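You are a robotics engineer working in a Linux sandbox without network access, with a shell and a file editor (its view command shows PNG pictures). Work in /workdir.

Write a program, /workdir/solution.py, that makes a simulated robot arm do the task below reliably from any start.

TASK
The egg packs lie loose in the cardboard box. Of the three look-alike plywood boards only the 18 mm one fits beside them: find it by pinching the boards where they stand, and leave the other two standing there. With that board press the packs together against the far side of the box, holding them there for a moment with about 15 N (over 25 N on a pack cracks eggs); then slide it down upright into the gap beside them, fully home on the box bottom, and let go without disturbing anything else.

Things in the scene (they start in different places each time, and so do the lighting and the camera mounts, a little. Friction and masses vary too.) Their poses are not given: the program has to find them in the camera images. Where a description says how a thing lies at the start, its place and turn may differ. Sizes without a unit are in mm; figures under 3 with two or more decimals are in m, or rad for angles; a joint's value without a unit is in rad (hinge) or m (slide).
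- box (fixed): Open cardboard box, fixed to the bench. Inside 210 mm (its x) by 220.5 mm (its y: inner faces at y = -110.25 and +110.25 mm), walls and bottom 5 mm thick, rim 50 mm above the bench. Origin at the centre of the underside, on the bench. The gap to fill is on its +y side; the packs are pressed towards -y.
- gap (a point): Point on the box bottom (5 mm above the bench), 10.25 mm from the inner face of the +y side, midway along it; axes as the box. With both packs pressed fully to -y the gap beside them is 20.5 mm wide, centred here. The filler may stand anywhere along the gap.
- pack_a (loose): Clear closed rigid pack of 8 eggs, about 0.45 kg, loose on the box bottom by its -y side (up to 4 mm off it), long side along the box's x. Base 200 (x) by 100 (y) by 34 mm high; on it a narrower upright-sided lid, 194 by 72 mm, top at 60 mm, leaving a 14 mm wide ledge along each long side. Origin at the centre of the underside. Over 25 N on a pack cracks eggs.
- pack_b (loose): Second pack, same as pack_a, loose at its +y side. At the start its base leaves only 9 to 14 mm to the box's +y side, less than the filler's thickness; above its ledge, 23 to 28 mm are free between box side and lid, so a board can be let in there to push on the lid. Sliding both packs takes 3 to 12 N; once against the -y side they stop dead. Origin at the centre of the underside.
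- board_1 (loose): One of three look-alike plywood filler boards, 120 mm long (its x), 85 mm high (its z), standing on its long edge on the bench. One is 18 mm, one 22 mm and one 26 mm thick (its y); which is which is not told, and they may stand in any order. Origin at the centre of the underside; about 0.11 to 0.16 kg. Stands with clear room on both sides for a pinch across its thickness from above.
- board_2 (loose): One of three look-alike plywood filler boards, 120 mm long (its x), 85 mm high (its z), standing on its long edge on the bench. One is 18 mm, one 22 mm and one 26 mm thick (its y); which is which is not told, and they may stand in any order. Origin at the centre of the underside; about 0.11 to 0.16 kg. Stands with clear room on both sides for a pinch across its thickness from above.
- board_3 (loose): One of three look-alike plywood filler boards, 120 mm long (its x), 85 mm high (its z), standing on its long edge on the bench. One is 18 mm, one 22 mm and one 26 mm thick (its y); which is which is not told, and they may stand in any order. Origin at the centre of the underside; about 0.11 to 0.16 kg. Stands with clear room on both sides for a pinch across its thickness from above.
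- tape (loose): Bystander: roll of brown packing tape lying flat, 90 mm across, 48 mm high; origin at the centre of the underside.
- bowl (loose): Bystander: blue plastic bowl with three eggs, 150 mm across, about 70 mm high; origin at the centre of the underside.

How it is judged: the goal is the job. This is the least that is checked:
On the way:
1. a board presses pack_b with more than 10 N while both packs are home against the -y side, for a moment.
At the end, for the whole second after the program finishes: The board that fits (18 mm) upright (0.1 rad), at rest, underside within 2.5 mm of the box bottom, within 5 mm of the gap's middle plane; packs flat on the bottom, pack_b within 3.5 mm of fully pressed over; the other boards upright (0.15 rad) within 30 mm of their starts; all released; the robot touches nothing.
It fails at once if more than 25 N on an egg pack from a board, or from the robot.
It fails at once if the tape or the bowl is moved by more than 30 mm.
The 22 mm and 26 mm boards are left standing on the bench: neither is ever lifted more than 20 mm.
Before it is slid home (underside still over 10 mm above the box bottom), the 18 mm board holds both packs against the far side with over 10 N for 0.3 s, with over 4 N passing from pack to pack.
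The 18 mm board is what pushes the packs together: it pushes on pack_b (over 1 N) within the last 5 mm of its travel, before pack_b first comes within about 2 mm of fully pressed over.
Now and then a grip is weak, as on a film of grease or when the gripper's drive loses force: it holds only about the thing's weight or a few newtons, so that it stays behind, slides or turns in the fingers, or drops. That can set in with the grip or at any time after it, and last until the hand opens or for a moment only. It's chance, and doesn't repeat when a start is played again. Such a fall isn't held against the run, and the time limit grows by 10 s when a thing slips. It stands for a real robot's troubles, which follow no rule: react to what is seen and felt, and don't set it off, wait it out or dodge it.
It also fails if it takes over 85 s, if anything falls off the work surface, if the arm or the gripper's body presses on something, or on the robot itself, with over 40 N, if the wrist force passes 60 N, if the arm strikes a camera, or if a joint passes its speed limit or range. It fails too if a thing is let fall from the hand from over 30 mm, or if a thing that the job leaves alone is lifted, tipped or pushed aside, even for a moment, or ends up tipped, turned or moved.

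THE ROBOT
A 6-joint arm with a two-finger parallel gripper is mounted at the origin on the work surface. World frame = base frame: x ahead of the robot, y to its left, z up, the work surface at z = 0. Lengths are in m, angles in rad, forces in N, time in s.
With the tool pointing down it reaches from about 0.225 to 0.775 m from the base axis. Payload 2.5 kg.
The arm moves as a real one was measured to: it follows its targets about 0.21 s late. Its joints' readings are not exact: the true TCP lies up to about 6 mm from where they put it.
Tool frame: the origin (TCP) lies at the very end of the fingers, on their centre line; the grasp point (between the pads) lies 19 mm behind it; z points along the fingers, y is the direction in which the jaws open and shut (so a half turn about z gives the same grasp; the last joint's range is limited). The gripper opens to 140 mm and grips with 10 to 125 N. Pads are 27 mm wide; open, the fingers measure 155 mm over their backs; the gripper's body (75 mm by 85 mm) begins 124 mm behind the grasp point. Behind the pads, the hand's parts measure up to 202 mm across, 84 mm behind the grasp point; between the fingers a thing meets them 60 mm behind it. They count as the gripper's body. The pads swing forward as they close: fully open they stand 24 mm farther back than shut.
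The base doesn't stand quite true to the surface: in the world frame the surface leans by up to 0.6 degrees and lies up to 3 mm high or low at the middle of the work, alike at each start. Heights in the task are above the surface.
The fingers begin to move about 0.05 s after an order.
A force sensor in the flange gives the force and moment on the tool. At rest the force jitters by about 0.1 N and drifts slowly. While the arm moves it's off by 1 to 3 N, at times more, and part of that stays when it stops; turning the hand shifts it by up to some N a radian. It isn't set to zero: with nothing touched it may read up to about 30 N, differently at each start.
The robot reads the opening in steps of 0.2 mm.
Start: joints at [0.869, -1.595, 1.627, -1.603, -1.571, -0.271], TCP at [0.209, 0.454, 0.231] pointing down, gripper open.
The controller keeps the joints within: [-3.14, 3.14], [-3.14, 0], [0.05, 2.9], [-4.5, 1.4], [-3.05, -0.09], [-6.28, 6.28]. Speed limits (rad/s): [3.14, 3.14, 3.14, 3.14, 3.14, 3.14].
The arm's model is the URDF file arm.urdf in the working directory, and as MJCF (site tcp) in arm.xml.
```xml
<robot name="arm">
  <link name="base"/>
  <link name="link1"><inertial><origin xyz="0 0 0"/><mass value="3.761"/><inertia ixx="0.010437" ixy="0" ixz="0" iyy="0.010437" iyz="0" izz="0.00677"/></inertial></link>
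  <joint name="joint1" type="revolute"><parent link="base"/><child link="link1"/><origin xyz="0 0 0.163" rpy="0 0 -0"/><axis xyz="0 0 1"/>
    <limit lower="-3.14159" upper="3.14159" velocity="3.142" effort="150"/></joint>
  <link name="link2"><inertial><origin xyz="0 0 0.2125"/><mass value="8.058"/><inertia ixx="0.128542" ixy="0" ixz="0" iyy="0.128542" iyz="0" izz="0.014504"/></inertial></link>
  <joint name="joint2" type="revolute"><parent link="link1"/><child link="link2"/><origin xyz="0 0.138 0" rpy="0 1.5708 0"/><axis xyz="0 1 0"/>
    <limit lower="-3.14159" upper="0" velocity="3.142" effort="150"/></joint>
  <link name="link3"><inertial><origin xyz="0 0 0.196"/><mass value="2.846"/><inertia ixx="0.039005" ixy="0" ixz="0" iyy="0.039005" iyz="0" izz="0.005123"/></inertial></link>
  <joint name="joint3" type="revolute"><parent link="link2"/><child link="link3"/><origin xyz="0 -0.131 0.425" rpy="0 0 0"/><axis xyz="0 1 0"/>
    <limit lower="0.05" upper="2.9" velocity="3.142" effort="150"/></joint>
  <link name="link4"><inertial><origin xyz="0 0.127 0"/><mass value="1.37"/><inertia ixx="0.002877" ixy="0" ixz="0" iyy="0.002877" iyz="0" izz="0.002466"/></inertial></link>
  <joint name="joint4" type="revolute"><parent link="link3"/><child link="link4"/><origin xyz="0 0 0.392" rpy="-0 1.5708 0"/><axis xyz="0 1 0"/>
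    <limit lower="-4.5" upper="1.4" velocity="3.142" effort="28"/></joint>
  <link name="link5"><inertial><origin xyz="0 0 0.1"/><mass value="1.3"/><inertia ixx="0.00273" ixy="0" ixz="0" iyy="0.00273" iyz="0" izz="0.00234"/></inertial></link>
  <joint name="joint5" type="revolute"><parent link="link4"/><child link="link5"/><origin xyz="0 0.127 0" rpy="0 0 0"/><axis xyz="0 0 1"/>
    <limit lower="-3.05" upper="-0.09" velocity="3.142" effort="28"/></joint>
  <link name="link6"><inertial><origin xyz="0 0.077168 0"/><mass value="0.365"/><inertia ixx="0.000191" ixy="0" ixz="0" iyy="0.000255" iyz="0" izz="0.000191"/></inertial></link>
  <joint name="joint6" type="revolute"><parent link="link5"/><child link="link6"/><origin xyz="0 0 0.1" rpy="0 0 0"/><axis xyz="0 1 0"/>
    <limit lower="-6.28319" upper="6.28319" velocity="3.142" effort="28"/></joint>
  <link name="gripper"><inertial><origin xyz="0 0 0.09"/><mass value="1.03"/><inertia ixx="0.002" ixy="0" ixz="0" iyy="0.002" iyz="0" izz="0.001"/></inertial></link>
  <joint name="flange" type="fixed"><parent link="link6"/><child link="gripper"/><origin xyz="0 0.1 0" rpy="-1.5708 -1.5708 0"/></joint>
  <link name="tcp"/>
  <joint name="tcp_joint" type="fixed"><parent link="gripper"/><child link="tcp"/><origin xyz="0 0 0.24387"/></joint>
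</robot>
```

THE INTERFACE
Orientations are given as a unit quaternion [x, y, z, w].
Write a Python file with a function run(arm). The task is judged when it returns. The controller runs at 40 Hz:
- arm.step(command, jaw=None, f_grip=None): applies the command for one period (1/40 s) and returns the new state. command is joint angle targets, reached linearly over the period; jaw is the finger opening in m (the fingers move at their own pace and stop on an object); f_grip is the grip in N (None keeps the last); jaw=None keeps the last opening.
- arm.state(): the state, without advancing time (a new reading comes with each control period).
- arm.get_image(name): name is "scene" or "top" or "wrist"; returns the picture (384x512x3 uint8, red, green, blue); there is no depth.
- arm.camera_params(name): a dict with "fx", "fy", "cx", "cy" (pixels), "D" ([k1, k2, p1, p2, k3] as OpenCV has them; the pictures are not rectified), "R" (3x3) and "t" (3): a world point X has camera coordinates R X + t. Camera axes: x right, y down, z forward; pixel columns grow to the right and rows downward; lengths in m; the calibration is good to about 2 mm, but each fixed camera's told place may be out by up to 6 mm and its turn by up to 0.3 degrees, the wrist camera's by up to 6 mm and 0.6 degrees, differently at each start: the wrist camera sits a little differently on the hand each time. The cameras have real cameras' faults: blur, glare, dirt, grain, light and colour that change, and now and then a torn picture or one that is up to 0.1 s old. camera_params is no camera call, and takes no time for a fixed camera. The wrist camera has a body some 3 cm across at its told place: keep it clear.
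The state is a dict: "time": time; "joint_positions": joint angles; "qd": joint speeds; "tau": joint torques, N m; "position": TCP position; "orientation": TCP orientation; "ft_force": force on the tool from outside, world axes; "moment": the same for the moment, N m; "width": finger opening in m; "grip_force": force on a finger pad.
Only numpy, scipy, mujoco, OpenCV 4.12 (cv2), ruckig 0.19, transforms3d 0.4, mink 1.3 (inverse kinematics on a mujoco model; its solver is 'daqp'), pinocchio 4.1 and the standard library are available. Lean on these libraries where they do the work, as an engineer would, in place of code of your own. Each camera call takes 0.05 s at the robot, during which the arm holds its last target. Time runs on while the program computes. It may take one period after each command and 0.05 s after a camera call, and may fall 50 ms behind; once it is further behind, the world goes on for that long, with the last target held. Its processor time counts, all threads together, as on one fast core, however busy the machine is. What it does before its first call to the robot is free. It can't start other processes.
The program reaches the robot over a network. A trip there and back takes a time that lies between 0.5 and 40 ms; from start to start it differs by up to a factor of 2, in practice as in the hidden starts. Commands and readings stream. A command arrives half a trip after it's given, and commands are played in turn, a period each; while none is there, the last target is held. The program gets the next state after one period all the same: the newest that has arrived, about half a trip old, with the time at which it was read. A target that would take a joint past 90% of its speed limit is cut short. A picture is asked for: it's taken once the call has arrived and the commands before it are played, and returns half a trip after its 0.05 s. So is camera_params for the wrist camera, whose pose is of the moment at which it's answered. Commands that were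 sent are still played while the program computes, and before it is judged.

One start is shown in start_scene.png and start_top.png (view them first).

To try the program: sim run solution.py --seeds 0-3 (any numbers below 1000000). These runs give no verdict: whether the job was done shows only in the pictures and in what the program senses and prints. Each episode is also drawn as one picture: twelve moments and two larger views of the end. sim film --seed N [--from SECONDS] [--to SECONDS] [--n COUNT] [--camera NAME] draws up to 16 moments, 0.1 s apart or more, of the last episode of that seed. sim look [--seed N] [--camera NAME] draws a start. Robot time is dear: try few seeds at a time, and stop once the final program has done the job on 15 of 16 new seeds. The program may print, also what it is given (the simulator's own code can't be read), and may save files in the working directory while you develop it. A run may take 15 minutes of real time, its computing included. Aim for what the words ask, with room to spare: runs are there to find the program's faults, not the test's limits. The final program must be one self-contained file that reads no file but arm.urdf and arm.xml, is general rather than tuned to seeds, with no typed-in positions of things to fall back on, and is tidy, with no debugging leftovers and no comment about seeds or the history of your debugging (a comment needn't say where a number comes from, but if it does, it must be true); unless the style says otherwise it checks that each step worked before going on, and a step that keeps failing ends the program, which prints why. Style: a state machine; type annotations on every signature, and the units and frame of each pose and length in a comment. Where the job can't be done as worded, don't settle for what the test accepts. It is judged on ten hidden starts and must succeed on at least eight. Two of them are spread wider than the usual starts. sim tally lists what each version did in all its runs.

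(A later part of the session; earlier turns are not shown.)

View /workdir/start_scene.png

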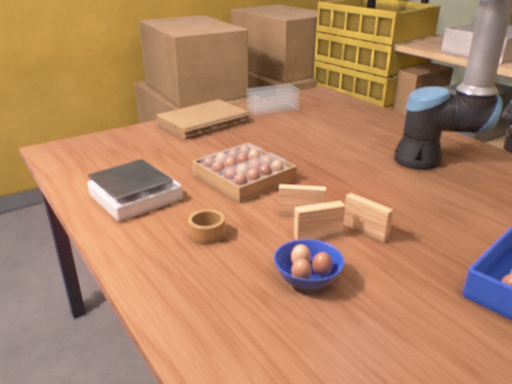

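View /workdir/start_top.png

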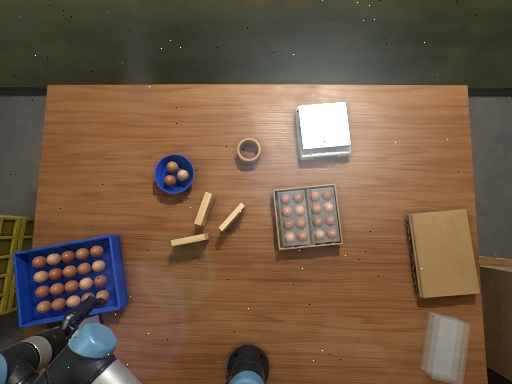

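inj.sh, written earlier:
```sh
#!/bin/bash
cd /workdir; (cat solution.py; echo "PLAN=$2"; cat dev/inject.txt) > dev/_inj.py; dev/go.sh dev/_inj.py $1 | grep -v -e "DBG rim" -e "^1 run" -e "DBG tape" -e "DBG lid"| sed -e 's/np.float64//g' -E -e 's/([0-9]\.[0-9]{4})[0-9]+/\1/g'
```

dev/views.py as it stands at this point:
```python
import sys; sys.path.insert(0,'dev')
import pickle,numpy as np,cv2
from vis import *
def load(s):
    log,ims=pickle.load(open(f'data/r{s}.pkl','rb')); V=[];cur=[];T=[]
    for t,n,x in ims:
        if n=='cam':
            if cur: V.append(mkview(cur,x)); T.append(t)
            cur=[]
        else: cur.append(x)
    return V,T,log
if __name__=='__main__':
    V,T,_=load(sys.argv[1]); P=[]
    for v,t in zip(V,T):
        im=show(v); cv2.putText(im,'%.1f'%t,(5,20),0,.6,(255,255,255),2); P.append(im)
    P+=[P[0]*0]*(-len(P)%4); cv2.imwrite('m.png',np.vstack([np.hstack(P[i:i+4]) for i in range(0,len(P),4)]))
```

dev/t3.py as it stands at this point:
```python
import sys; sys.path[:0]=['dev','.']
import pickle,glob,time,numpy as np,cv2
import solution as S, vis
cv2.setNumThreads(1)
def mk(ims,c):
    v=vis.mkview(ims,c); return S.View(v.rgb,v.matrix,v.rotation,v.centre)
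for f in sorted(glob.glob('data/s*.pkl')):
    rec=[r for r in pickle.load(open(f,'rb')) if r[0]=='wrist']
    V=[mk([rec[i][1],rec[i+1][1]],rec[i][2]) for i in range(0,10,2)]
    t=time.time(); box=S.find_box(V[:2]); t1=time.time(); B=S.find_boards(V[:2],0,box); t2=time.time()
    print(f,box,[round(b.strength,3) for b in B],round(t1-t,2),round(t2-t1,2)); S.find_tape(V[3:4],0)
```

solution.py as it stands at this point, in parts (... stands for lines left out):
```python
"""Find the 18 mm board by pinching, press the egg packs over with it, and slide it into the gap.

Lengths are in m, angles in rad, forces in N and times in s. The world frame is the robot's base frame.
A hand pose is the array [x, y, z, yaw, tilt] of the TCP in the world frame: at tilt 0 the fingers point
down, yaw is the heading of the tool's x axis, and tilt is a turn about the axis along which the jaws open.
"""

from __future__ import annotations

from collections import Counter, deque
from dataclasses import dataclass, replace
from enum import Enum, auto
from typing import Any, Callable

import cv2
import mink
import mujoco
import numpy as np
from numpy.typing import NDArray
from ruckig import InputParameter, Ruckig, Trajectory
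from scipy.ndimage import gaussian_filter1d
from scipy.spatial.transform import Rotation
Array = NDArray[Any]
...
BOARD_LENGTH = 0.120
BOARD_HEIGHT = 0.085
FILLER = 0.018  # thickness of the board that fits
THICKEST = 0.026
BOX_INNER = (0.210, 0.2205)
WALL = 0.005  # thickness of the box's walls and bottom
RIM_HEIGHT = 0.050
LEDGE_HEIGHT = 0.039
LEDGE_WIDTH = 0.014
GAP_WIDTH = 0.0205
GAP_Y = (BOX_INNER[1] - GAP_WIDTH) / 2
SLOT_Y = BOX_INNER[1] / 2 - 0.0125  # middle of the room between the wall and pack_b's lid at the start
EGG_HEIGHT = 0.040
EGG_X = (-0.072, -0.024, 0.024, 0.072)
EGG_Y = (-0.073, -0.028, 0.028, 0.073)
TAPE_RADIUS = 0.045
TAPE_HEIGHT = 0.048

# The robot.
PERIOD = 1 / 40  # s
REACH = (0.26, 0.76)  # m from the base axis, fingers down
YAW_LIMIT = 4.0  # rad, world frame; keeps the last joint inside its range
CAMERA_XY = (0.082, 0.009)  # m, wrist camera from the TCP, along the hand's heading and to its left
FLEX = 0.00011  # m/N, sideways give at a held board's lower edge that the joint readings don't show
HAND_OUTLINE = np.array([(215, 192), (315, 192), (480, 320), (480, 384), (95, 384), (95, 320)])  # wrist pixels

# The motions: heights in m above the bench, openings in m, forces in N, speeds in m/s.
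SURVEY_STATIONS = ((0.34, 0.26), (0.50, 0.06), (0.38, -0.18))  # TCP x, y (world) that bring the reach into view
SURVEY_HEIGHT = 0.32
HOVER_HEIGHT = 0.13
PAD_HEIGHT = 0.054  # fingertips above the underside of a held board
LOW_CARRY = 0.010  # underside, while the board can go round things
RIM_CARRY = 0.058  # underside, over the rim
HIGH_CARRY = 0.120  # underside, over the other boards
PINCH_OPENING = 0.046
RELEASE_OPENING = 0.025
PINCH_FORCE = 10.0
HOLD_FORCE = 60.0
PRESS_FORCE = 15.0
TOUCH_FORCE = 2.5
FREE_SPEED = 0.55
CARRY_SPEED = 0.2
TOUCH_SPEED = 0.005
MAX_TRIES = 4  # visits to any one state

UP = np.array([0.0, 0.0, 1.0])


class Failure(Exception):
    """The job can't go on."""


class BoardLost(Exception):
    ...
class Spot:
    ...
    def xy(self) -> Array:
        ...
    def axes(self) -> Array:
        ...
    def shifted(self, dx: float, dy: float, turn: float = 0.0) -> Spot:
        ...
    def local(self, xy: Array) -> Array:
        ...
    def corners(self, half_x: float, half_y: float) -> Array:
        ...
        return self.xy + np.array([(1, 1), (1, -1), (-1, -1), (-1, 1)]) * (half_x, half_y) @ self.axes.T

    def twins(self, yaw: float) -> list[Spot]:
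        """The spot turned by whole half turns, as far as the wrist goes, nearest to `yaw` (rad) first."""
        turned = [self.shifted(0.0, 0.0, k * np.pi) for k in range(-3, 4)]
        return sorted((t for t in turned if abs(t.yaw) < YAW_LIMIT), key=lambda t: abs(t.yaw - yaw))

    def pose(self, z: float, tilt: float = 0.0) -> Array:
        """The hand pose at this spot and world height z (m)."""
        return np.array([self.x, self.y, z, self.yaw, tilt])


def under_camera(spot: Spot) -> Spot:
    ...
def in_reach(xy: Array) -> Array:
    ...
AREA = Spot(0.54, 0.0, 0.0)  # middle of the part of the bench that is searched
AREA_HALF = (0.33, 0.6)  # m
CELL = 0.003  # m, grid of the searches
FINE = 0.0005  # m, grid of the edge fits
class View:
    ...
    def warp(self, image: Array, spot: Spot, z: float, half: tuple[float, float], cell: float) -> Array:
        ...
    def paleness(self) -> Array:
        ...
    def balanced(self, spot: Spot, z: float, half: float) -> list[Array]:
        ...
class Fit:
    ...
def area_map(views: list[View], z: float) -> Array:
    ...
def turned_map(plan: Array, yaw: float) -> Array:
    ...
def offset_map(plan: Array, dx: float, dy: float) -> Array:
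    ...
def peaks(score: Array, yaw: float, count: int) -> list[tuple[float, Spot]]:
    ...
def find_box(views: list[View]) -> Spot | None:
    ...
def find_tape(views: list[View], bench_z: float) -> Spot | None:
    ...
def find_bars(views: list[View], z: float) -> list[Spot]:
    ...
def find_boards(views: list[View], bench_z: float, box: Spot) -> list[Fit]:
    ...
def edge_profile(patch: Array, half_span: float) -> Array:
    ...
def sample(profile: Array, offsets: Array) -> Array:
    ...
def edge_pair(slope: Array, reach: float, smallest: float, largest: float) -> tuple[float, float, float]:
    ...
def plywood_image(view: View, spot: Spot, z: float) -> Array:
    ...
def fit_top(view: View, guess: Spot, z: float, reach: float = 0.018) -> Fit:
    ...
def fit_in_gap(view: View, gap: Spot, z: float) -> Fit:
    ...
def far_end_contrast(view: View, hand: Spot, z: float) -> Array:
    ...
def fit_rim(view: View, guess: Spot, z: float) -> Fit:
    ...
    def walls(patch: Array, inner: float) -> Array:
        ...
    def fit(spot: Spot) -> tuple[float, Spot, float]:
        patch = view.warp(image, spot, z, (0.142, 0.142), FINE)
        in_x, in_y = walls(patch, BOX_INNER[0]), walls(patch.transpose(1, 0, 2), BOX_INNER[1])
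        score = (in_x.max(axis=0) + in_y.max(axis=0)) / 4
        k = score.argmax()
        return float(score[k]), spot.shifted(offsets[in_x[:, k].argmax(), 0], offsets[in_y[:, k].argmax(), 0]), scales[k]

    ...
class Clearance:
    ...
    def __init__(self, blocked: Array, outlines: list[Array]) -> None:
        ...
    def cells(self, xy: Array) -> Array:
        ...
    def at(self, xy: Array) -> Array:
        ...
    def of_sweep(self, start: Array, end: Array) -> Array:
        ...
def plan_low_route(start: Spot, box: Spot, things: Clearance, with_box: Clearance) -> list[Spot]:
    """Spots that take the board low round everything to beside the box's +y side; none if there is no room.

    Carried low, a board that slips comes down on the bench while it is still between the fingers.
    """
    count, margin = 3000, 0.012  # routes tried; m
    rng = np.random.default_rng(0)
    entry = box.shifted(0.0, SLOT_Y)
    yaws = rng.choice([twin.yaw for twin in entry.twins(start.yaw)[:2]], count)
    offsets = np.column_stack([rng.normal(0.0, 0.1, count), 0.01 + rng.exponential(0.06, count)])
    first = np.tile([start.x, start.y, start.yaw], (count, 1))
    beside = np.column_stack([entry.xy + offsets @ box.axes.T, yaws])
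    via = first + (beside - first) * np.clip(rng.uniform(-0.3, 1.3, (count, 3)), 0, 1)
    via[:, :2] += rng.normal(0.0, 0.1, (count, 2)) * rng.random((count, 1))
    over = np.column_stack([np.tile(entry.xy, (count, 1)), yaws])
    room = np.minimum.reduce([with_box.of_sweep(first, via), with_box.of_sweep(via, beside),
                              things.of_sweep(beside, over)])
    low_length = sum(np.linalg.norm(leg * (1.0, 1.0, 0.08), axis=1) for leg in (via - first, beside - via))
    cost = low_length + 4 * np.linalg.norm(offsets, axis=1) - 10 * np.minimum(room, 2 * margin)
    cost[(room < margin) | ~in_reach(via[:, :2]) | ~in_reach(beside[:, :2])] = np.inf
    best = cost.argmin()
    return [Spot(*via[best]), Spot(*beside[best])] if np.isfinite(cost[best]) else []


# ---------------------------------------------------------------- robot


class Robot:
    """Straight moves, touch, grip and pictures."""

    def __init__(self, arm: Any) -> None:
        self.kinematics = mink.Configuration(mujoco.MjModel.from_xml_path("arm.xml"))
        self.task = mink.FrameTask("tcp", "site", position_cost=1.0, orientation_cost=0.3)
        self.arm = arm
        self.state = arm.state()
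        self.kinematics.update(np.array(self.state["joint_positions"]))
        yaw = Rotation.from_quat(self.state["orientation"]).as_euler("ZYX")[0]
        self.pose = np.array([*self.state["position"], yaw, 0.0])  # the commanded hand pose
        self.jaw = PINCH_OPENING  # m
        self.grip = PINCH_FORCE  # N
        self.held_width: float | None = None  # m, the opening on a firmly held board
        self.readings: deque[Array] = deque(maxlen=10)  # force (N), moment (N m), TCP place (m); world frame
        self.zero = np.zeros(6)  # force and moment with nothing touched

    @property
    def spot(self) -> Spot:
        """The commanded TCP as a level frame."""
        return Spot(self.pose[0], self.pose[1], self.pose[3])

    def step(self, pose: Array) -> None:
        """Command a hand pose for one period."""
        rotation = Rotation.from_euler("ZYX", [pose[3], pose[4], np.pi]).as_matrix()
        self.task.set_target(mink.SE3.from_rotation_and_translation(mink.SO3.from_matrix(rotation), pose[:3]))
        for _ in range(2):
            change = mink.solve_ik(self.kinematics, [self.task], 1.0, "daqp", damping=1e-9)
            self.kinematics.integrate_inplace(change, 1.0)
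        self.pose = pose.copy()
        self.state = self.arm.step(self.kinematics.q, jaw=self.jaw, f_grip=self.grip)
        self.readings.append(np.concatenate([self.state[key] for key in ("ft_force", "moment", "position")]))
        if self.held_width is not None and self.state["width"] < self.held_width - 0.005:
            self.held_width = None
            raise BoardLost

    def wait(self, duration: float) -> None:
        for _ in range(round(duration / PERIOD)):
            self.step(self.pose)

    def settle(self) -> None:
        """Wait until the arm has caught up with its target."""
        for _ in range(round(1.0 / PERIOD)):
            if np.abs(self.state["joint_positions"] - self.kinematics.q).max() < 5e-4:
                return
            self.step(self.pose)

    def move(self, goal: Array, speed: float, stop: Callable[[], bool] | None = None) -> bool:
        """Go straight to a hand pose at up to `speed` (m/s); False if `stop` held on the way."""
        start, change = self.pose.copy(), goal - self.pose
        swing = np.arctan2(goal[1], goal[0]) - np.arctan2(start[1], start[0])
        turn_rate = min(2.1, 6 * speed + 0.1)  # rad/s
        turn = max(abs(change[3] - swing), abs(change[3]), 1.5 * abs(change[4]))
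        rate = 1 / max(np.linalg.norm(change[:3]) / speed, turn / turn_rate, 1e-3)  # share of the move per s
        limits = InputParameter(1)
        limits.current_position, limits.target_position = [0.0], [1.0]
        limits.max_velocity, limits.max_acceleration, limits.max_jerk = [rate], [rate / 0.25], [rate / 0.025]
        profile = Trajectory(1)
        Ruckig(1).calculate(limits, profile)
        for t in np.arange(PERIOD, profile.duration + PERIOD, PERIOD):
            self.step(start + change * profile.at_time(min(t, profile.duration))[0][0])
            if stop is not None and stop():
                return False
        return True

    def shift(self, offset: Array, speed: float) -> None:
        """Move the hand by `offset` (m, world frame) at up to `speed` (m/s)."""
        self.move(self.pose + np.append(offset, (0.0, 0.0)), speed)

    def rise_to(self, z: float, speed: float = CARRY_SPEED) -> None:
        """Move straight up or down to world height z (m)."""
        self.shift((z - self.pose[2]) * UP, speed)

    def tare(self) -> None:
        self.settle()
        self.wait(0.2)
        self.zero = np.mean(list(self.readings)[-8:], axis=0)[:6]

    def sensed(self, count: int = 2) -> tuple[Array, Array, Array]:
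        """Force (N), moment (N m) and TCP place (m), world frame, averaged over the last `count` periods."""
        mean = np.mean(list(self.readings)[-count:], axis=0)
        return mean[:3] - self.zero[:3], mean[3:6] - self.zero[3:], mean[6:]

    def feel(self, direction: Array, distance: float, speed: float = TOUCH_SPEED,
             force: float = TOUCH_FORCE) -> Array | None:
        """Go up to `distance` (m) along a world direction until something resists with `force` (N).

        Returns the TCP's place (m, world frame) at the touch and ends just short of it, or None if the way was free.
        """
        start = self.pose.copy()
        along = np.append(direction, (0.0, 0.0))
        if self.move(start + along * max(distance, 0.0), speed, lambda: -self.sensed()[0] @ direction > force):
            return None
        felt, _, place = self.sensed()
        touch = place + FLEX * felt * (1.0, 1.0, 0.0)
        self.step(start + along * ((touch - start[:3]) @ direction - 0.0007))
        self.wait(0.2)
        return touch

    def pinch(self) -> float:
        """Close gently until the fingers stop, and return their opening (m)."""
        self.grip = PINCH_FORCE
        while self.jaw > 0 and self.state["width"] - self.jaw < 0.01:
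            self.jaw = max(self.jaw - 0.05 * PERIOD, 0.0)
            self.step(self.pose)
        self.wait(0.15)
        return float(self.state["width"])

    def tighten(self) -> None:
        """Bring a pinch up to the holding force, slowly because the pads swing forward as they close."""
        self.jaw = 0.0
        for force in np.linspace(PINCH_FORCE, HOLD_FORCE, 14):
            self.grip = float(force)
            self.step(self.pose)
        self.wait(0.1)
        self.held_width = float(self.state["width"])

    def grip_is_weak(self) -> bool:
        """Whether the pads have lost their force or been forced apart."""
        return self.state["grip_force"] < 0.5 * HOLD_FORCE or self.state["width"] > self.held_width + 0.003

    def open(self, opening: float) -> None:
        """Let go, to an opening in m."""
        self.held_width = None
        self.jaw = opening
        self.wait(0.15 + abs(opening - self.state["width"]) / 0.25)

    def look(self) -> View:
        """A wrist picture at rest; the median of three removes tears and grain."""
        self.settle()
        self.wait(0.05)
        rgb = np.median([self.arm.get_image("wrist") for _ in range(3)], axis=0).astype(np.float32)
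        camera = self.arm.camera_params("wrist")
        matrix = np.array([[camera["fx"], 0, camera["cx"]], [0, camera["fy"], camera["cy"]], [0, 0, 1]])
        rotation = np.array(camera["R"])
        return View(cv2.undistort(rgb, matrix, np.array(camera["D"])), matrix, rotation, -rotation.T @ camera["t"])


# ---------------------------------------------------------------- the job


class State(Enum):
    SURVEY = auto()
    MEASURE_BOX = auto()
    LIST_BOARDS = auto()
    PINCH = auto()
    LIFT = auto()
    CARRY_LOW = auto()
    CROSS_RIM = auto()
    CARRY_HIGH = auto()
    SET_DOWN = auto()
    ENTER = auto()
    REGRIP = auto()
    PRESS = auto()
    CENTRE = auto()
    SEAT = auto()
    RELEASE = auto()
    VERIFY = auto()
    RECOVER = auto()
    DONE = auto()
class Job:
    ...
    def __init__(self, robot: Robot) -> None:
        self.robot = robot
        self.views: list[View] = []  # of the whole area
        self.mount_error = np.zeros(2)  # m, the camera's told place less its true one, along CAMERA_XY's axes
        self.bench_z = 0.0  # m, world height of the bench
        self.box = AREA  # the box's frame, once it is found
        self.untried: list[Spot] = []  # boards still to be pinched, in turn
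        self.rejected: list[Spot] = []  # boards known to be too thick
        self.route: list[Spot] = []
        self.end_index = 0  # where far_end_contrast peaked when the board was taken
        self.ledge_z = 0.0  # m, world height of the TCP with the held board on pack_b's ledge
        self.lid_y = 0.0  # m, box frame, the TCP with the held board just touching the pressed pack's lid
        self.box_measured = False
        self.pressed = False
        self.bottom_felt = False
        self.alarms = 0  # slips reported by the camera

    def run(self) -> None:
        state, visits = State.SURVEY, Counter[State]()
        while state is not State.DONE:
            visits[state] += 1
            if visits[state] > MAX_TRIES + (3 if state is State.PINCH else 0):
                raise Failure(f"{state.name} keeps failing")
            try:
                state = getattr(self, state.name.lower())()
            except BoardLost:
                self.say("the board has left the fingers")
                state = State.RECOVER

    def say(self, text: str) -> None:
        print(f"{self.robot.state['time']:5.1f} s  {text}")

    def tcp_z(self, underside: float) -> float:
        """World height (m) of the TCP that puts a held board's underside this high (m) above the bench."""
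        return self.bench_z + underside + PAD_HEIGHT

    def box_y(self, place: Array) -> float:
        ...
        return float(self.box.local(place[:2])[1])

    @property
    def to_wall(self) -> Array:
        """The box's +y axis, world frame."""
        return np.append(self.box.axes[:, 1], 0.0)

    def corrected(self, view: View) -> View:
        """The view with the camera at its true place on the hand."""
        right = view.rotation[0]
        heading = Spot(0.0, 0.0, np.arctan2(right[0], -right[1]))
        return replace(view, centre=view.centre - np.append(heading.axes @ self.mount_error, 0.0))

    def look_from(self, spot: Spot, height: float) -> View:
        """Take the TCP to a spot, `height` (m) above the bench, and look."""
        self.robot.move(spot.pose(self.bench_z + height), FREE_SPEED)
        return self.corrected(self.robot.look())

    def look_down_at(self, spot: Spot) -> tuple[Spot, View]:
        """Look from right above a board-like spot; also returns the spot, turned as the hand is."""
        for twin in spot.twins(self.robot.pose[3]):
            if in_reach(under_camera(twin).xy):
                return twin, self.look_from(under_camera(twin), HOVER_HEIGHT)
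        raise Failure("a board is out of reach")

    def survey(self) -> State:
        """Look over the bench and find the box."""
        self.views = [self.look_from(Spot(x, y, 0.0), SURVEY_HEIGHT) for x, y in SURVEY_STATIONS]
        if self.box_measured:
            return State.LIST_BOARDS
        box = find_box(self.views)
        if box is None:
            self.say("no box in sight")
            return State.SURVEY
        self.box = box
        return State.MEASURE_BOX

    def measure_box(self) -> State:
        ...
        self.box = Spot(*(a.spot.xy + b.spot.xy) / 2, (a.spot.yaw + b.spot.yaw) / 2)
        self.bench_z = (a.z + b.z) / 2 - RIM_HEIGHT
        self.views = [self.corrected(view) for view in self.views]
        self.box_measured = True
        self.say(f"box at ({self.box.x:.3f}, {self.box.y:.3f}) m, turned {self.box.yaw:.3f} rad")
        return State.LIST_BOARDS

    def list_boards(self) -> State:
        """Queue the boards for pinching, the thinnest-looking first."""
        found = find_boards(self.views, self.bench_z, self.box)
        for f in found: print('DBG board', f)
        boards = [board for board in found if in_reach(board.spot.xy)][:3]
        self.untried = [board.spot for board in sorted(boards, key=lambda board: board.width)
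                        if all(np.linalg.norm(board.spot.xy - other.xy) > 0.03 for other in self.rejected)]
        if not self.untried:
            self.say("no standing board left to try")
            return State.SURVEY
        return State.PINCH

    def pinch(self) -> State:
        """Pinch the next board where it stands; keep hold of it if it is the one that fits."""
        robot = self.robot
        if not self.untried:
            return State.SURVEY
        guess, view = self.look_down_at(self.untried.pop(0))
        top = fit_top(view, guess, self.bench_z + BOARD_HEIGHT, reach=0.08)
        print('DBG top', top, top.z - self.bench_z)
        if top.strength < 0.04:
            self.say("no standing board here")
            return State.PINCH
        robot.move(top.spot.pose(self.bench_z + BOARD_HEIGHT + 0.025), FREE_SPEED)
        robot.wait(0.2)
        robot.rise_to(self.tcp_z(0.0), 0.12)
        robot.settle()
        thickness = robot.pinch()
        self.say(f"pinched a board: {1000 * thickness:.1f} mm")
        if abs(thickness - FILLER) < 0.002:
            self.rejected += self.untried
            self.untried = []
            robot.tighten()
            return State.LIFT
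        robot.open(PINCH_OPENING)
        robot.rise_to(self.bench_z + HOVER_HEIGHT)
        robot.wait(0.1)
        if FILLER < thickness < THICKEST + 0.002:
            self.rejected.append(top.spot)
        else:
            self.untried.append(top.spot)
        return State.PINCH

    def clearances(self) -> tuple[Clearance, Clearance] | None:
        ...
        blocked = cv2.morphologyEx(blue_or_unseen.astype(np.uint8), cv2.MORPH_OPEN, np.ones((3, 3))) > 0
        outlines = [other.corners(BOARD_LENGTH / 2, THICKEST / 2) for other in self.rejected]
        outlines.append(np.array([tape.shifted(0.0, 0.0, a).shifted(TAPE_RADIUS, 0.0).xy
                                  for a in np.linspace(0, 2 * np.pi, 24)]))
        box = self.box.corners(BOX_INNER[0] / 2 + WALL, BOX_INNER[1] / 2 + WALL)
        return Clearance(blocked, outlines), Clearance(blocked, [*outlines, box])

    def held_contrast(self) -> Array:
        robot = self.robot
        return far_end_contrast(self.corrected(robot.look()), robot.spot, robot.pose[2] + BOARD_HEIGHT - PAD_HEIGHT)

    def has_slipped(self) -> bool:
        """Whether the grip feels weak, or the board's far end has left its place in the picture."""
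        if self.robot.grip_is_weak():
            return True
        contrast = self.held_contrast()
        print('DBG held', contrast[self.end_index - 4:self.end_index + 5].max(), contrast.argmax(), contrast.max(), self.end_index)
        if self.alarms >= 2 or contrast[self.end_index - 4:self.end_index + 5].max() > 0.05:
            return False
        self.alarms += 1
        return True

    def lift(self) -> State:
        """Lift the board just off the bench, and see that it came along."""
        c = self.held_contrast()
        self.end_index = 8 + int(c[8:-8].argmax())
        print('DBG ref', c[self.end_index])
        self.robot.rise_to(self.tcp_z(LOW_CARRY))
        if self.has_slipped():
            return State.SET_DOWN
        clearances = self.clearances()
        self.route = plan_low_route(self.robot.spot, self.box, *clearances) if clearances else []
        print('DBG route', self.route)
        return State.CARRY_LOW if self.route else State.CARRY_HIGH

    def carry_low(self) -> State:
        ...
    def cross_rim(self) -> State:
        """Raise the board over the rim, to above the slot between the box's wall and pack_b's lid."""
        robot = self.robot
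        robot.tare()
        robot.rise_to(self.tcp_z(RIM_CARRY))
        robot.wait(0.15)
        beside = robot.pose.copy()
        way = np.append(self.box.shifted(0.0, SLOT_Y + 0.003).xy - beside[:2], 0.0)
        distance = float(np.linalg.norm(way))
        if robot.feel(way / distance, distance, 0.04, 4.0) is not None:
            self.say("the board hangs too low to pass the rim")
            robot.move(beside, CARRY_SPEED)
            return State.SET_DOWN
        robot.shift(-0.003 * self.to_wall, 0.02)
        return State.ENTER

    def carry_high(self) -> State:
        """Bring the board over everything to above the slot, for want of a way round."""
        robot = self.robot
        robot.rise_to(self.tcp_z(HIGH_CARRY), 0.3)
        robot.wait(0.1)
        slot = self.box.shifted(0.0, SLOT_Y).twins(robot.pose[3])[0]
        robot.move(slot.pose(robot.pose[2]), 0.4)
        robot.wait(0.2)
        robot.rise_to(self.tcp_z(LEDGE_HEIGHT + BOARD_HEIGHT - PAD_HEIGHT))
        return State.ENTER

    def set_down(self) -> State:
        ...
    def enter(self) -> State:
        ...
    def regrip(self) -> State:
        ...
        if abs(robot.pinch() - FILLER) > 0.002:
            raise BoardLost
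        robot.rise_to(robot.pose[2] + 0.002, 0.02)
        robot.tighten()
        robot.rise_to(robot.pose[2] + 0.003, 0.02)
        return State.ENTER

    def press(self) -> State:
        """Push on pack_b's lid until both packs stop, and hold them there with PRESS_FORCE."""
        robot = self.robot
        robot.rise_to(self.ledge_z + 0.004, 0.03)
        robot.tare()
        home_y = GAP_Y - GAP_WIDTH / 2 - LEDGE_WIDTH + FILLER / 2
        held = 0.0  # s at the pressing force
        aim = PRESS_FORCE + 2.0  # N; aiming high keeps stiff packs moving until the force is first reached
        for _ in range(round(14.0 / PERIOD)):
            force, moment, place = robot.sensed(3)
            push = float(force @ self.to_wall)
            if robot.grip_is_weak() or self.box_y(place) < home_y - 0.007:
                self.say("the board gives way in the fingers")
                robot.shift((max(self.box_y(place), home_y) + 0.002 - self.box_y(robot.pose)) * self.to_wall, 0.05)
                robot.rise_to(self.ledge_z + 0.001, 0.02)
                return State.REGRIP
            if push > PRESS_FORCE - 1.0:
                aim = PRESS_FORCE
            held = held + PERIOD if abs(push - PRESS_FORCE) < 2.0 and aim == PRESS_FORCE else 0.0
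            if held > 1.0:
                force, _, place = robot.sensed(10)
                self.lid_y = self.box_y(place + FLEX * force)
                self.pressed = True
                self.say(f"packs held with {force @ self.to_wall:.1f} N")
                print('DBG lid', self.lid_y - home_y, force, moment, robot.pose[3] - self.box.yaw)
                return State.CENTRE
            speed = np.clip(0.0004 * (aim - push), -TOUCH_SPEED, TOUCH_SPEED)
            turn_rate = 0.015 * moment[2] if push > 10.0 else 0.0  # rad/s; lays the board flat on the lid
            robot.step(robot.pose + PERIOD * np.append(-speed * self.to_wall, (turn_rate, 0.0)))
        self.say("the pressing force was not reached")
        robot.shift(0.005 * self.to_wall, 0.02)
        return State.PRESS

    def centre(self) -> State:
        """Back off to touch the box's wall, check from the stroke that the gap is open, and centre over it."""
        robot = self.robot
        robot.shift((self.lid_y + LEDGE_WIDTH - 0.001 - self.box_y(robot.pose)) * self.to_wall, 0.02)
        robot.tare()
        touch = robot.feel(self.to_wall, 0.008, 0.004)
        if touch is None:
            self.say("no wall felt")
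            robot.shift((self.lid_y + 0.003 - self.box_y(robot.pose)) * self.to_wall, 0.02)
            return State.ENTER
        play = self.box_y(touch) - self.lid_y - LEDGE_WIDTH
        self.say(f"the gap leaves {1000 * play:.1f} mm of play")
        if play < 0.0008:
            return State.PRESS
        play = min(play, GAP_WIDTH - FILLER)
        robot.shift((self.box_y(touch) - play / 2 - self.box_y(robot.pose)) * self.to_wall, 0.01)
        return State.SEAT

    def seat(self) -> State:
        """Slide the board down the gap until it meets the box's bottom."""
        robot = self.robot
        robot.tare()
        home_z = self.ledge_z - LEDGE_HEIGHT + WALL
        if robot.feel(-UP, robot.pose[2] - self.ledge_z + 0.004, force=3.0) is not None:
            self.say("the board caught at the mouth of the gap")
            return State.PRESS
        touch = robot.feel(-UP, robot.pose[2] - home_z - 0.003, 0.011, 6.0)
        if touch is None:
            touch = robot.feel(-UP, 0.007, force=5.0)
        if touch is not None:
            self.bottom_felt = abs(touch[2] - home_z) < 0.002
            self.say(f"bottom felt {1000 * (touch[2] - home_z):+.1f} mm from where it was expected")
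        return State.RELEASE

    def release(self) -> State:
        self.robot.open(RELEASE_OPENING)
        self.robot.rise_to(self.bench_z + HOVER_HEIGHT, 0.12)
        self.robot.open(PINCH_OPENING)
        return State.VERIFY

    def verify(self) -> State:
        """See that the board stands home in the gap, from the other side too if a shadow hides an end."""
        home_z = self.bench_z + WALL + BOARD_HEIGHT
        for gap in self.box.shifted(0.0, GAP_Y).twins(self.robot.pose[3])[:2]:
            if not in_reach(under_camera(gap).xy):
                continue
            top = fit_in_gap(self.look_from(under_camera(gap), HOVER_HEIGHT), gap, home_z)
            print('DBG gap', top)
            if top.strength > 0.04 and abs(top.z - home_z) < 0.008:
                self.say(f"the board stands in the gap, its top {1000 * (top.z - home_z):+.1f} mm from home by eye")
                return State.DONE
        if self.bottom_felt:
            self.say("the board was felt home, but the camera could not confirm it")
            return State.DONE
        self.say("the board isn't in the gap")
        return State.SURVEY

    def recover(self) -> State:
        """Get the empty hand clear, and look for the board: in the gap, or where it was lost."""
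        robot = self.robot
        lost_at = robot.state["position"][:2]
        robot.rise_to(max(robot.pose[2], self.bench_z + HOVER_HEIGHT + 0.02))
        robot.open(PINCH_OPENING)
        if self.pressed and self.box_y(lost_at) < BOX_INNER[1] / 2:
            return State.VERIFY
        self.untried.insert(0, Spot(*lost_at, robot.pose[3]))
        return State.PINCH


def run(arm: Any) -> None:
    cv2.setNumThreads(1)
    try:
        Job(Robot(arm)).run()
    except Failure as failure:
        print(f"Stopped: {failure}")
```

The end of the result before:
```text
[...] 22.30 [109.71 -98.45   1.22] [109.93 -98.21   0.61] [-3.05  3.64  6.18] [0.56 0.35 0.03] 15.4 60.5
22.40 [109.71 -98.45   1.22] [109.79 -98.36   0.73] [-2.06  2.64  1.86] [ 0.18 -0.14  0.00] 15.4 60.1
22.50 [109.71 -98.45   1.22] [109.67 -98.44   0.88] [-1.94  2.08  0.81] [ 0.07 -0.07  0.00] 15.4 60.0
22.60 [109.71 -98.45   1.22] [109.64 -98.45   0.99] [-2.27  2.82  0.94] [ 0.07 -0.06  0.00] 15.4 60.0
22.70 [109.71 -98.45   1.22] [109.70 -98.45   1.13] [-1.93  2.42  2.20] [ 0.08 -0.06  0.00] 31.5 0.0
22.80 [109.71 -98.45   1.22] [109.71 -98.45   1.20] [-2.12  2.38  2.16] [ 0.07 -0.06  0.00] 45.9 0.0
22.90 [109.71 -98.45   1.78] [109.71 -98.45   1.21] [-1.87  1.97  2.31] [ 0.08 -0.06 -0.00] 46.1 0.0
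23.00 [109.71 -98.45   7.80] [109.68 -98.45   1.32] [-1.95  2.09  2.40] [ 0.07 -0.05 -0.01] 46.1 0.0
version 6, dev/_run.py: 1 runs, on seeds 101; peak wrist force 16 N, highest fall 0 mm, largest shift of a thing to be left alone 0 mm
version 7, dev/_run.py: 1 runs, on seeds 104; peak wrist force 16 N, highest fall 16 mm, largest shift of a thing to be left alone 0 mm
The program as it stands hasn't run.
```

```bash
cd /workdir; cat > dev/stats.py <<'E'
import sys,pickle,numpy as np,mujoco,cv2
rows=[]
for s in sys.argv[1:]:
    log,_=pickle.load(open(f'data/r{s}.pkl','rb'))
    t=np.array([l[3]['time'] for l in log]); F=np.array([l[3]['ft_force'] for l in log]); g=np.array([l[3]['grip_force'] for l in log]); P=np.array([l[3]['position'] for l in log]); M=np.array([l[3]['moment'] for l in log])
    k=np.where(g>30)[0]; k=np.arange(k[0],k[-1]); F=F-np.median(F[k[-200:]],axis=0);M=M-np.median(M[k[-200:]],axis=0)
    im=np.full((200,1800,3),255,np.uint8); x=(t[k]-t[k[0]])*45
    for v in (0,5,10,15,20): cv2.line(im,(0,160-v*7),(1800,160-v*7),(210,210,210))
    for y,c in ((F[k,0],(0,0,255)),(F[k,1],(0,150,0)),(F[k,2],(255,0,0)),(P[k,2]*100,(0,0,0))):
        cv2.polylines(im,[np.c_[x,160-y*7].astype(np.int32)],False,c,1,cv2.LINE_AA)
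    cv2.putText(im,f'{s} r={np.hypot(*P[k[-1],:2]):.2f}',(5,15),0,.5,(0,0,0)); rows.append(im)
cv2.imwrite('m.png',np.vstack(rows))
E
python dev/stats.py 1 19 100 102 103 105
```

View /workdir/m.png

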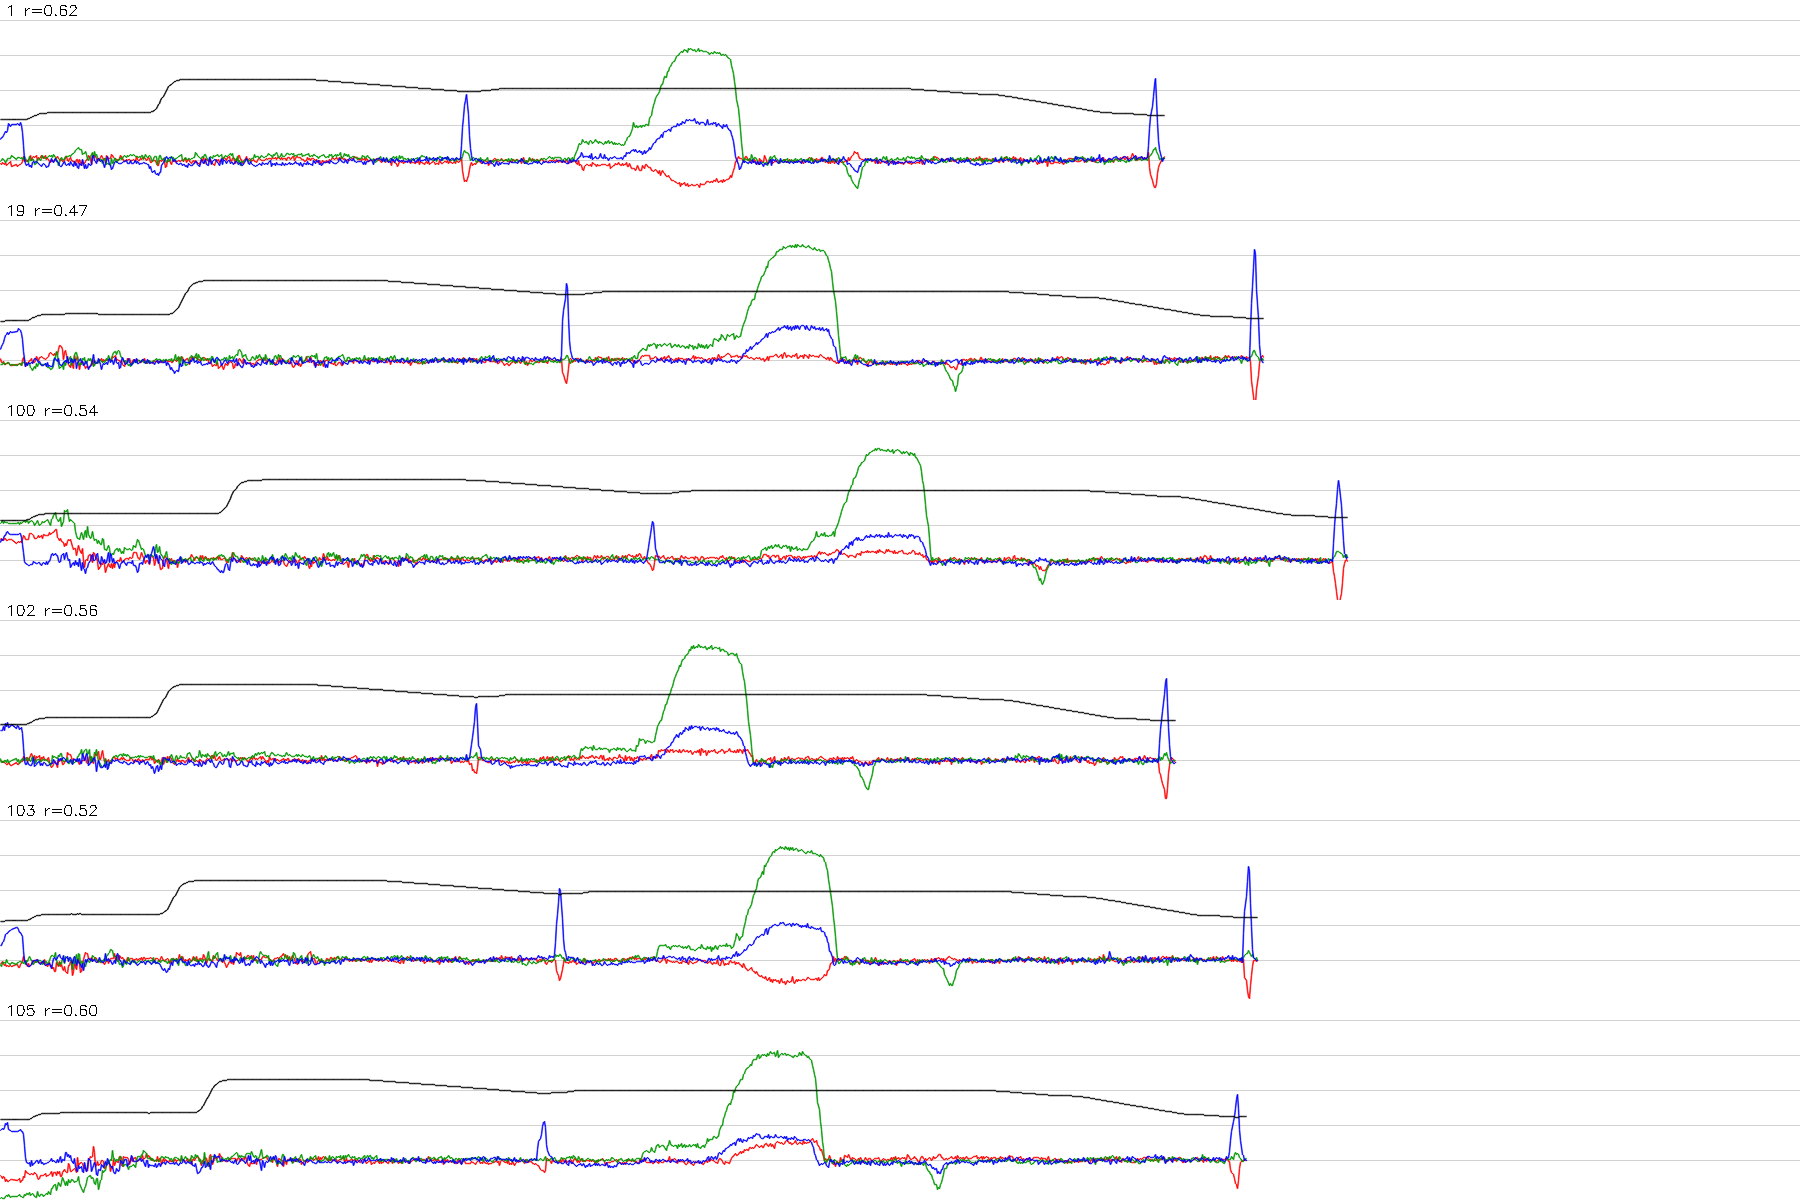

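```bash
cd /workdir; python - <<'E'
import re
s=open('solution.py').read()
s=re.sub(r"\n *(for f in found: )?print\('DBG.*","",s)
def rep(a,b):
    global s
    assert s.count(a)==1,(s.count(a),a); s=s.replace(a,b)
def sec(a,b,new):
    global s
    i=s.index(a); j=s.index(b,i); s=s[:i]+new+s[j:]
rep('''A hand pose is the array [x, y, z, yaw, tilt] of the TCP in the world frame: at tilt 0 the fingers point
down, yaw is the heading of the tool's x axis, and tilt is a turn about the axis along which the jaws open.
''','''A hand pose is the array [x, y, z, yaw] of the TCP in the world frame, with the fingers pointing down;
yaw is the heading of the tool's x axis, along which a held board lies.
''')
rep('''    def pose(self, z: float, tilt: float = 0.0) -> Array:''','''    def pose(self, z: float) -> Array:''')
rep("self.yaw, tilt])","self.yaw])")
rep('yaw, 0.0])  # the commanded','yaw])  # the commanded')
rep("[pose[3], pose[4], np.pi]","[pose[3], 0.0, np.pi]")
rep(", abs(change[3]), 1.5 * abs(change[4]))",", abs(change[3]))")
rep("np.append(offset, (0.0, 0.0))","np.append(offset, 0.0)")
rep("np.append(direction, (0.0, 0.0))","np.append(direction, 0.0)")
rep("REACH = (0.26, 0.76)","REACH = (0.24, 0.77)")
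rep("count, margin = 3000, 0.012","count, margin = 3000, 0.013")
rep("< 0.5 * HOLD_FORCE","< 0.75 * HOLD_FORCE")
rep("MAX_TRIES = 4  # visits to any one state","MAX_TRIES = 4  # visits to any one state\nMAX_PINCHES = 7\nMAX_ALARMS = 2  # slips taken on the camera's word alone; a look-alike background can feign one")
rep("MAX_TRIES + (3 if state is State.PINCH else 0)","(MAX_PINCHES if state is State.PINCH else MAX_TRIES)")
rep("    SEAT = auto()\n","    BACK_TO_LEDGE = auto()\n    START_DOWN = auto()\n    SEAT = auto()\n")
rep('''        self.end_index = 0  # where far_end_contrast peaked when the board was taken
''','''        self.far_end = slice(0)  # the part of far_end_contrast that held the board's end when it was taken
''')
rep('''        self.box_measured = False
        self.pressed''','''        self.box_measured = False
        self.filler_known = False
        self.pressed''')
sec("    def list_boards(","    def pinch(self) -> State",'''    def list_boards(self) -> State:
        """Queue the three clearest boards for pinching, the thinnest-looking first, and doubtful ones after them."""
        found = find_boards(self.views, self.bench_z, self.box)
        self.untried = [board.spot for board in sorted(found[:3], key=lambda board: board.width) + found[3:]
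                        if all(np.linalg.norm(board.spot.xy - other.xy) > 0.03 for other in self.rejected)]
        if self.untried:
            return State.PINCH
        if self.filler_known:
            raise Failure("the 18 mm board was dropped and no longer stands anywhere in sight")
        self.say("no standing board left to try")
        return State.SURVEY

''')
sec("    def look_down_at(","    def survey(",'''    def looks_down_at(self, spot: Spot) -> Iterator[tuple[Spot, View]]:
        """Look from right above a board-like spot, with the hand either way round as far as the reach allows.

        Yields the spot, turned as the hand is, and the view.
        """
        for twin in spot.twins(self.robot.pose[3])[:2]:
            if in_reach(twin.xy) and in_reach(under_camera(twin).xy):
                yield twin, self.look_from(under_camera(twin), HOVER_HEIGHT)

''')
rep("from typing import Any, Callable","from typing import Any, Callable, Iterator")
sec("        guess, view = self.look_down_at(","        robot.move(top.spot.pose",'''        tops = (fit_top(view, guess, self.bench_z + BOARD_HEIGHT, reach=0.08)
                for guess, view in self.looks_down_at(self.untried.pop(0)))
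        top = next((fit for fit in tops if fit.strength > 0.04), None)
        if top is None:
            self.say("no standing board to reach here")
            return State.PINCH
''')
rep('''            self.rejected += self.untried
''','''            self.filler_known = True
            self.rejected += self.untried
''')
rep("# boards known to be too thick","# boards known not to be the one")
sec("    def held_contrast(","        self.robot.rise_to(self.tcp_z(LOW_CARRY))",'''    def held_contrast(self) -> Array:
        """Look at the far end of the held board."""
        robot = self.robot
        return far_end_contrast(self.corrected(robot.look()), robot.spot, robot.pose[2] + GRIP_DEPTH)

    def has_slipped(self) -> bool:
        """Whether the grip feels weak, or the board's far end has left its place in the picture."""
        if self.robot.grip_is_weak():
            return True
        if self.alarms >= MAX_ALARMS or self.held_contrast()[self.far_end].max() > 0.09:
            return False
        self.alarms += 1
        return True

    def lift(self) -> State:
        """Lift the board just off the bench, see that it came along, and choose its way to the box."""
        edge = 8 + int(self.held_contrast()[8:-8].argmax())
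        self.far_end = slice(edge - 4, edge + 5)
''')
rep("PAD_HEIGHT = 0.054  # fingertips above the underside of a held board","GRIP_DEPTH = 0.031  # fingertips below the top of a held board")
rep("underside + PAD_HEIGHT","underside + BOARD_HEIGHT - GRIP_DEPTH")
rep("LEDGE_HEIGHT + BOARD_HEIGHT - PAD_HEIGHT","LEDGE_HEIGHT + GRIP_DEPTH")
sec("    def press(","    def release(",'''    def press(self) -> State:
        """Push on pack_b's lid until both packs stand still, and hold them there with PRESS_FORCE."""
        robot = self.robot
        robot.rise_to(self.ledge_z + 0.004, 0.03)
        robot.tare()
        home_y = GAP_Y - GAP_WIDTH / 2 - LEDGE_WIDTH + FILLER / 2  # m, box frame, the TCP with the packs home
        aim = PRESS_FORCE + 2.0  # N; aiming high keeps heavy packs moving until the force is first reached
        held: deque[float] = deque(maxlen=round(1.0 / PERIOD))  # m, box frame, the board's y while the force holds
        for _ in range(round(14.0 / PERIOD)):
            force, moment, place = robot.sensed(3)
            push, board_y = float(force @ self.to_wall), self.box_y(place + FLEX * force)
            if robot.grip_is_weak() or board_y < home_y - 0.006:
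                self.say("the board gives way in the fingers")
                self.shift_to_y(max(board_y, home_y) + 0.002, 0.05)
                robot.tare()
                robot.feel(-UP, robot.pose[2] - self.ledge_z)
                return State.REGRIP
            if push > PRESS_FORCE - 1.0:
                aim = PRESS_FORCE
            held.append(board_y)
            if abs(push - PRESS_FORCE) > 2.0:
                held.clear()
            if len(held) == held.maxlen and np.ptp(held) < 0.0003:
                self.lid_y = float(np.mean(held))
                self.pressed = True
                self.say(f"packs held still with {robot.sensed(10)[0] @ self.to_wall:.1f} N")
                return State.CENTRE
            velocity = -np.clip(0.0004 * (aim - push), -TOUCH_SPEED, TOUCH_SPEED) * self.to_wall  # m/s, world frame
            turn_rate = 0.0  # rad/s
            if push > 7.0:  # lay the board flat on the lid, and don't let it drag the pack down
                velocity += 0.00008 * force[2] * UP
                turn_rate = 0.015 * moment[2]
            robot.step(robot.pose + PERIOD * np.append(velocity, turn_rate))
        self.say("the packs did not come to rest under the pressing force")
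        self.lid_y = board_y
        self.shift_to_y(board_y + 0.003, 0.02)
        return State.BACK_TO_LEDGE

    def centre(self) -> State:
        """Back off to touch the box's wall, check from the stroke that the gap is open, and centre over it."""
        robot = self.robot
        self.shift_to_y(self.lid_y + LEDGE_WIDTH - 0.001, 0.02)
        robot.tare()
        touch = robot.feel(self.to_wall, 0.008, 0.004)
        if touch is None:
            self.say("no wall felt")
            return State.BACK_TO_LEDGE
        wall_y = self.box_y(touch)
        play = wall_y - self.lid_y - LEDGE_WIDTH
        self.say(f"the gap leaves {1000 * play:.1f} mm of play")
        if play < 0.0008:
            return State.BACK_TO_LEDGE
        self.shift_to_y(wall_y - min(play, GAP_WIDTH - FILLER) / 2, 0.01)
        return State.START_DOWN

    def back_to_ledge(self) -> State:
        """Return to above the ledge to press again, unless the board has already sunk into the gap."""
        robot = self.robot
        robot.rise_to(self.ledge_z + 0.008, 0.03)
        robot.tare()
        if robot.feel(-self.to_wall, self.box_y(robot.pose) - self.lid_y - 0.003, 0.01) is None:
            return State.ENTER
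        return State.SEAT

    def start_down(self) -> State:
        """Ease the board's lower edge past the ledge."""
        robot = self.robot
        robot.tare()
        if robot.feel(-UP, robot.pose[2] - self.ledge_z + 0.004, force=3.0) is None:
            return State.SEAT
        self.say("the board caught at the mouth of the gap")
        return State.BACK_TO_LEDGE

    def seat(self) -> State:
        """Slide the board down the gap until it meets the box's bottom."""
        robot = self.robot
        home_z = self.ledge_z - LEDGE_HEIGHT + WALL
        touch = robot.feel(-UP, robot.pose[2] - home_z - 0.003, 0.011, 6.0)
        if touch is None:
            touch = robot.feel(-UP, 0.007, force=4.0)
        if touch is None:
            self.say("no bottom felt: the board slides in the fingers")
        else:
            self.bottom_felt = abs(touch[2] - home_z) < 0.002
            self.say(f"bottom felt {1000 * (touch[2] - home_z):+.1f} mm from where it was expected")
        return State.RELEASE

''')
rep('''    def corrected(self''','''    def shift_to_y(self, y: float, speed: float) -> None:
        """Move the hand across the box to a box-frame y (m), at up to `speed` (m/s)."""
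        self.robot.shift((y - self.box_y(self.robot.pose)) * self.to_wall, speed)

    def corrected(self''')
rep("        robot.shift(-0.003 * self.to_wall, 0.02)\n","        self.shift_to_y(SLOT_Y, 0.02)\n")
rep('''    def release(self) -> State:
''','''    def release(self) -> State:
        """Let go without touching the lid, and rise clear."""
''')
sec("        for gap in self.box.shifted(0.0, GAP_Y)","            if top.strength > 0.04 and",'''        for gap, view in self.looks_down_at(self.box.shifted(0.0, GAP_Y)):
            top = fit_in_gap(view, gap, home_z)
''')
rep('''        if self.pressed and self.box_y(lost_at) < BOX_INNER[1] / 2:
            return State.VERIFY
''','''        if np.abs(self.box.local(lost_at)).max() < BOX_INNER[1] / 2 + WALL:
            return State.VERIFY if self.pressed else State.SURVEY
''')
rep('''    def wait(self, duration: float) -> None:
''','''    def wait(self, duration: float) -> None:
        """Hold the commanded pose for `duration` (s)."""
''')
rep('''    def tare(self) -> None:
''','''    def tare(self) -> None:
        """Come to rest and take the force sensor's reading as zero."""
''')
rep('''        print(f"{self.robot.state['time']''','''        """Report progress, with the time."""
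        print(f"{self.robot.state['time']''')
rep('''def run(arm: Any) -> None:
''','''def run(arm: Any) -> None:
    """Do the job, or print why it can't go on."""
''')
rep('''        return float(score[k]), spot.shifted(offsets[in_x[:, k].argmax(), 0], offsets[in_y[:, k].argmax(), 0]), scales[k]
''','''        dx, dy = offsets[in_x[:, k].argmax(), 0], offsets[in_y[:, k].argmax(), 0]
        return float(score[k]), spot.shifted(dx, dy), float(scales[k])
''')
open('solution.py','w').write(s)
E
python -c "import solution"; awk 'length>120' solution.py; grep -n DBG solution.py
dev/inj.sh 200 '[("CROSS_RIM",1.0,400,0.0179),("PRESS",2.0,10,0.0185)]'; dev/inj.sh 201 '[("CROSS_RIM",0.75,4,0.0185),("START_DOWN",0.1,5,0.0185)]'
```

```text
seed 200: ran (57.53 s, 1.54 s of it while the program computed)
  peaks (forces smoothed over 0.04 s; joint_speed as a share of its limit): {'wrist_N': 15.31, 'joint_speed': 0.67}
  printed:
       > SURVEY 0.0
       > MEASURE_BOX 5.1
     10.7 s  box at (0.591, -0.170) m, turned -0.130 rad
       > LIST_BOARDS 10.7
       > PINCH 10.7
     16.6 s  pinched a board: 17.6 mm
       > LIFT 17.0
       > CARRY_LOW 18.2
       > CROSS_RIM 21.1
    INJECT at 22.3667
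       > ENTER 24.9
     29.5 s  ledge felt +1.1 mm from where it was expected
       > PRESS 29.5
    INJECT over 32.3667 0
     32.4 s  the board gives way in the fingers
    INJECT at 34.3917
       > REGRIP 34.4
     34.4 s  gripping the board again on the ledge
    INJECT over 34.4167 0
       > ENTER 37.0
     39.0 s  ledge felt +0.3 mm from where it was expected
       > PRESS 39.0
     43.3 s  packs held still with 14.8 N
       > CENTRE 43.3
     46.6 s  the gap leaves 2.4 mm of play
       > START_DOWN 47.0
       > SEAT 49.2
     53.3 s  bottom felt +0.0 mm from where it was expected
       > RELEASE 53.3
       > VERIFY 54.7
     55.8 s  the board stands in the gap, its top -1.0 mm from home by eye
seed 200 drawn, picture: /workdir/pics/film_23_200.png
seed 201: ran (55.18 s, 1.57 s of it while the program computed)
  peaks (forces smoothed over 0.04 s; joint_speed as a share of its limit): {'wrist_N': 16.09, 'joint_speed': 0.67}
  printed:
       > SURVEY 0.0
       > MEASURE_BOX 5.0
     10.6 s  box at (0.523, -0.223) m, turned 0.018 rad
       > LIST_BOARDS 10.6
       > PINCH 10.6
     16.8 s  pinched a board: 17.6 mm
       > LIFT 17.2
       > CARRY_LOW 18.3
       > CROSS_RIM 21.4
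    INJECT at 22.4333
    INJECT over 22.5333 0
     22.7 s  the board has left the fingers
       > RECOVER 22.7
       > PINCH 23.5
     27.9 s  pinched a board: 17.6 mm
       > LIFT 28.3
       > CARRY_LOW 29.4
       > CROSS_RIM 31.7
       > ENTER 37.9
     42.2 s  ledge felt +2.0 mm from where it was expected
       > PRESS 42.2
     47.6 s  packs held still with 15.2 N
       > CENTRE 47.6
     50.8 s  the gap leaves 2.1 mm of play
       > START_DOWN 51.1
    INJECT at 51.2
    INJECT over 51.325 0
     51.5 s  the board has left the fingers
       > RECOVER 51.5
       > VERIFY 52.4
     53.5 s  the board stands in the gap, its top -2.1 mm from home by eye
seed 201 drawn, picture: /workdir/pics/film_24_201.png
```

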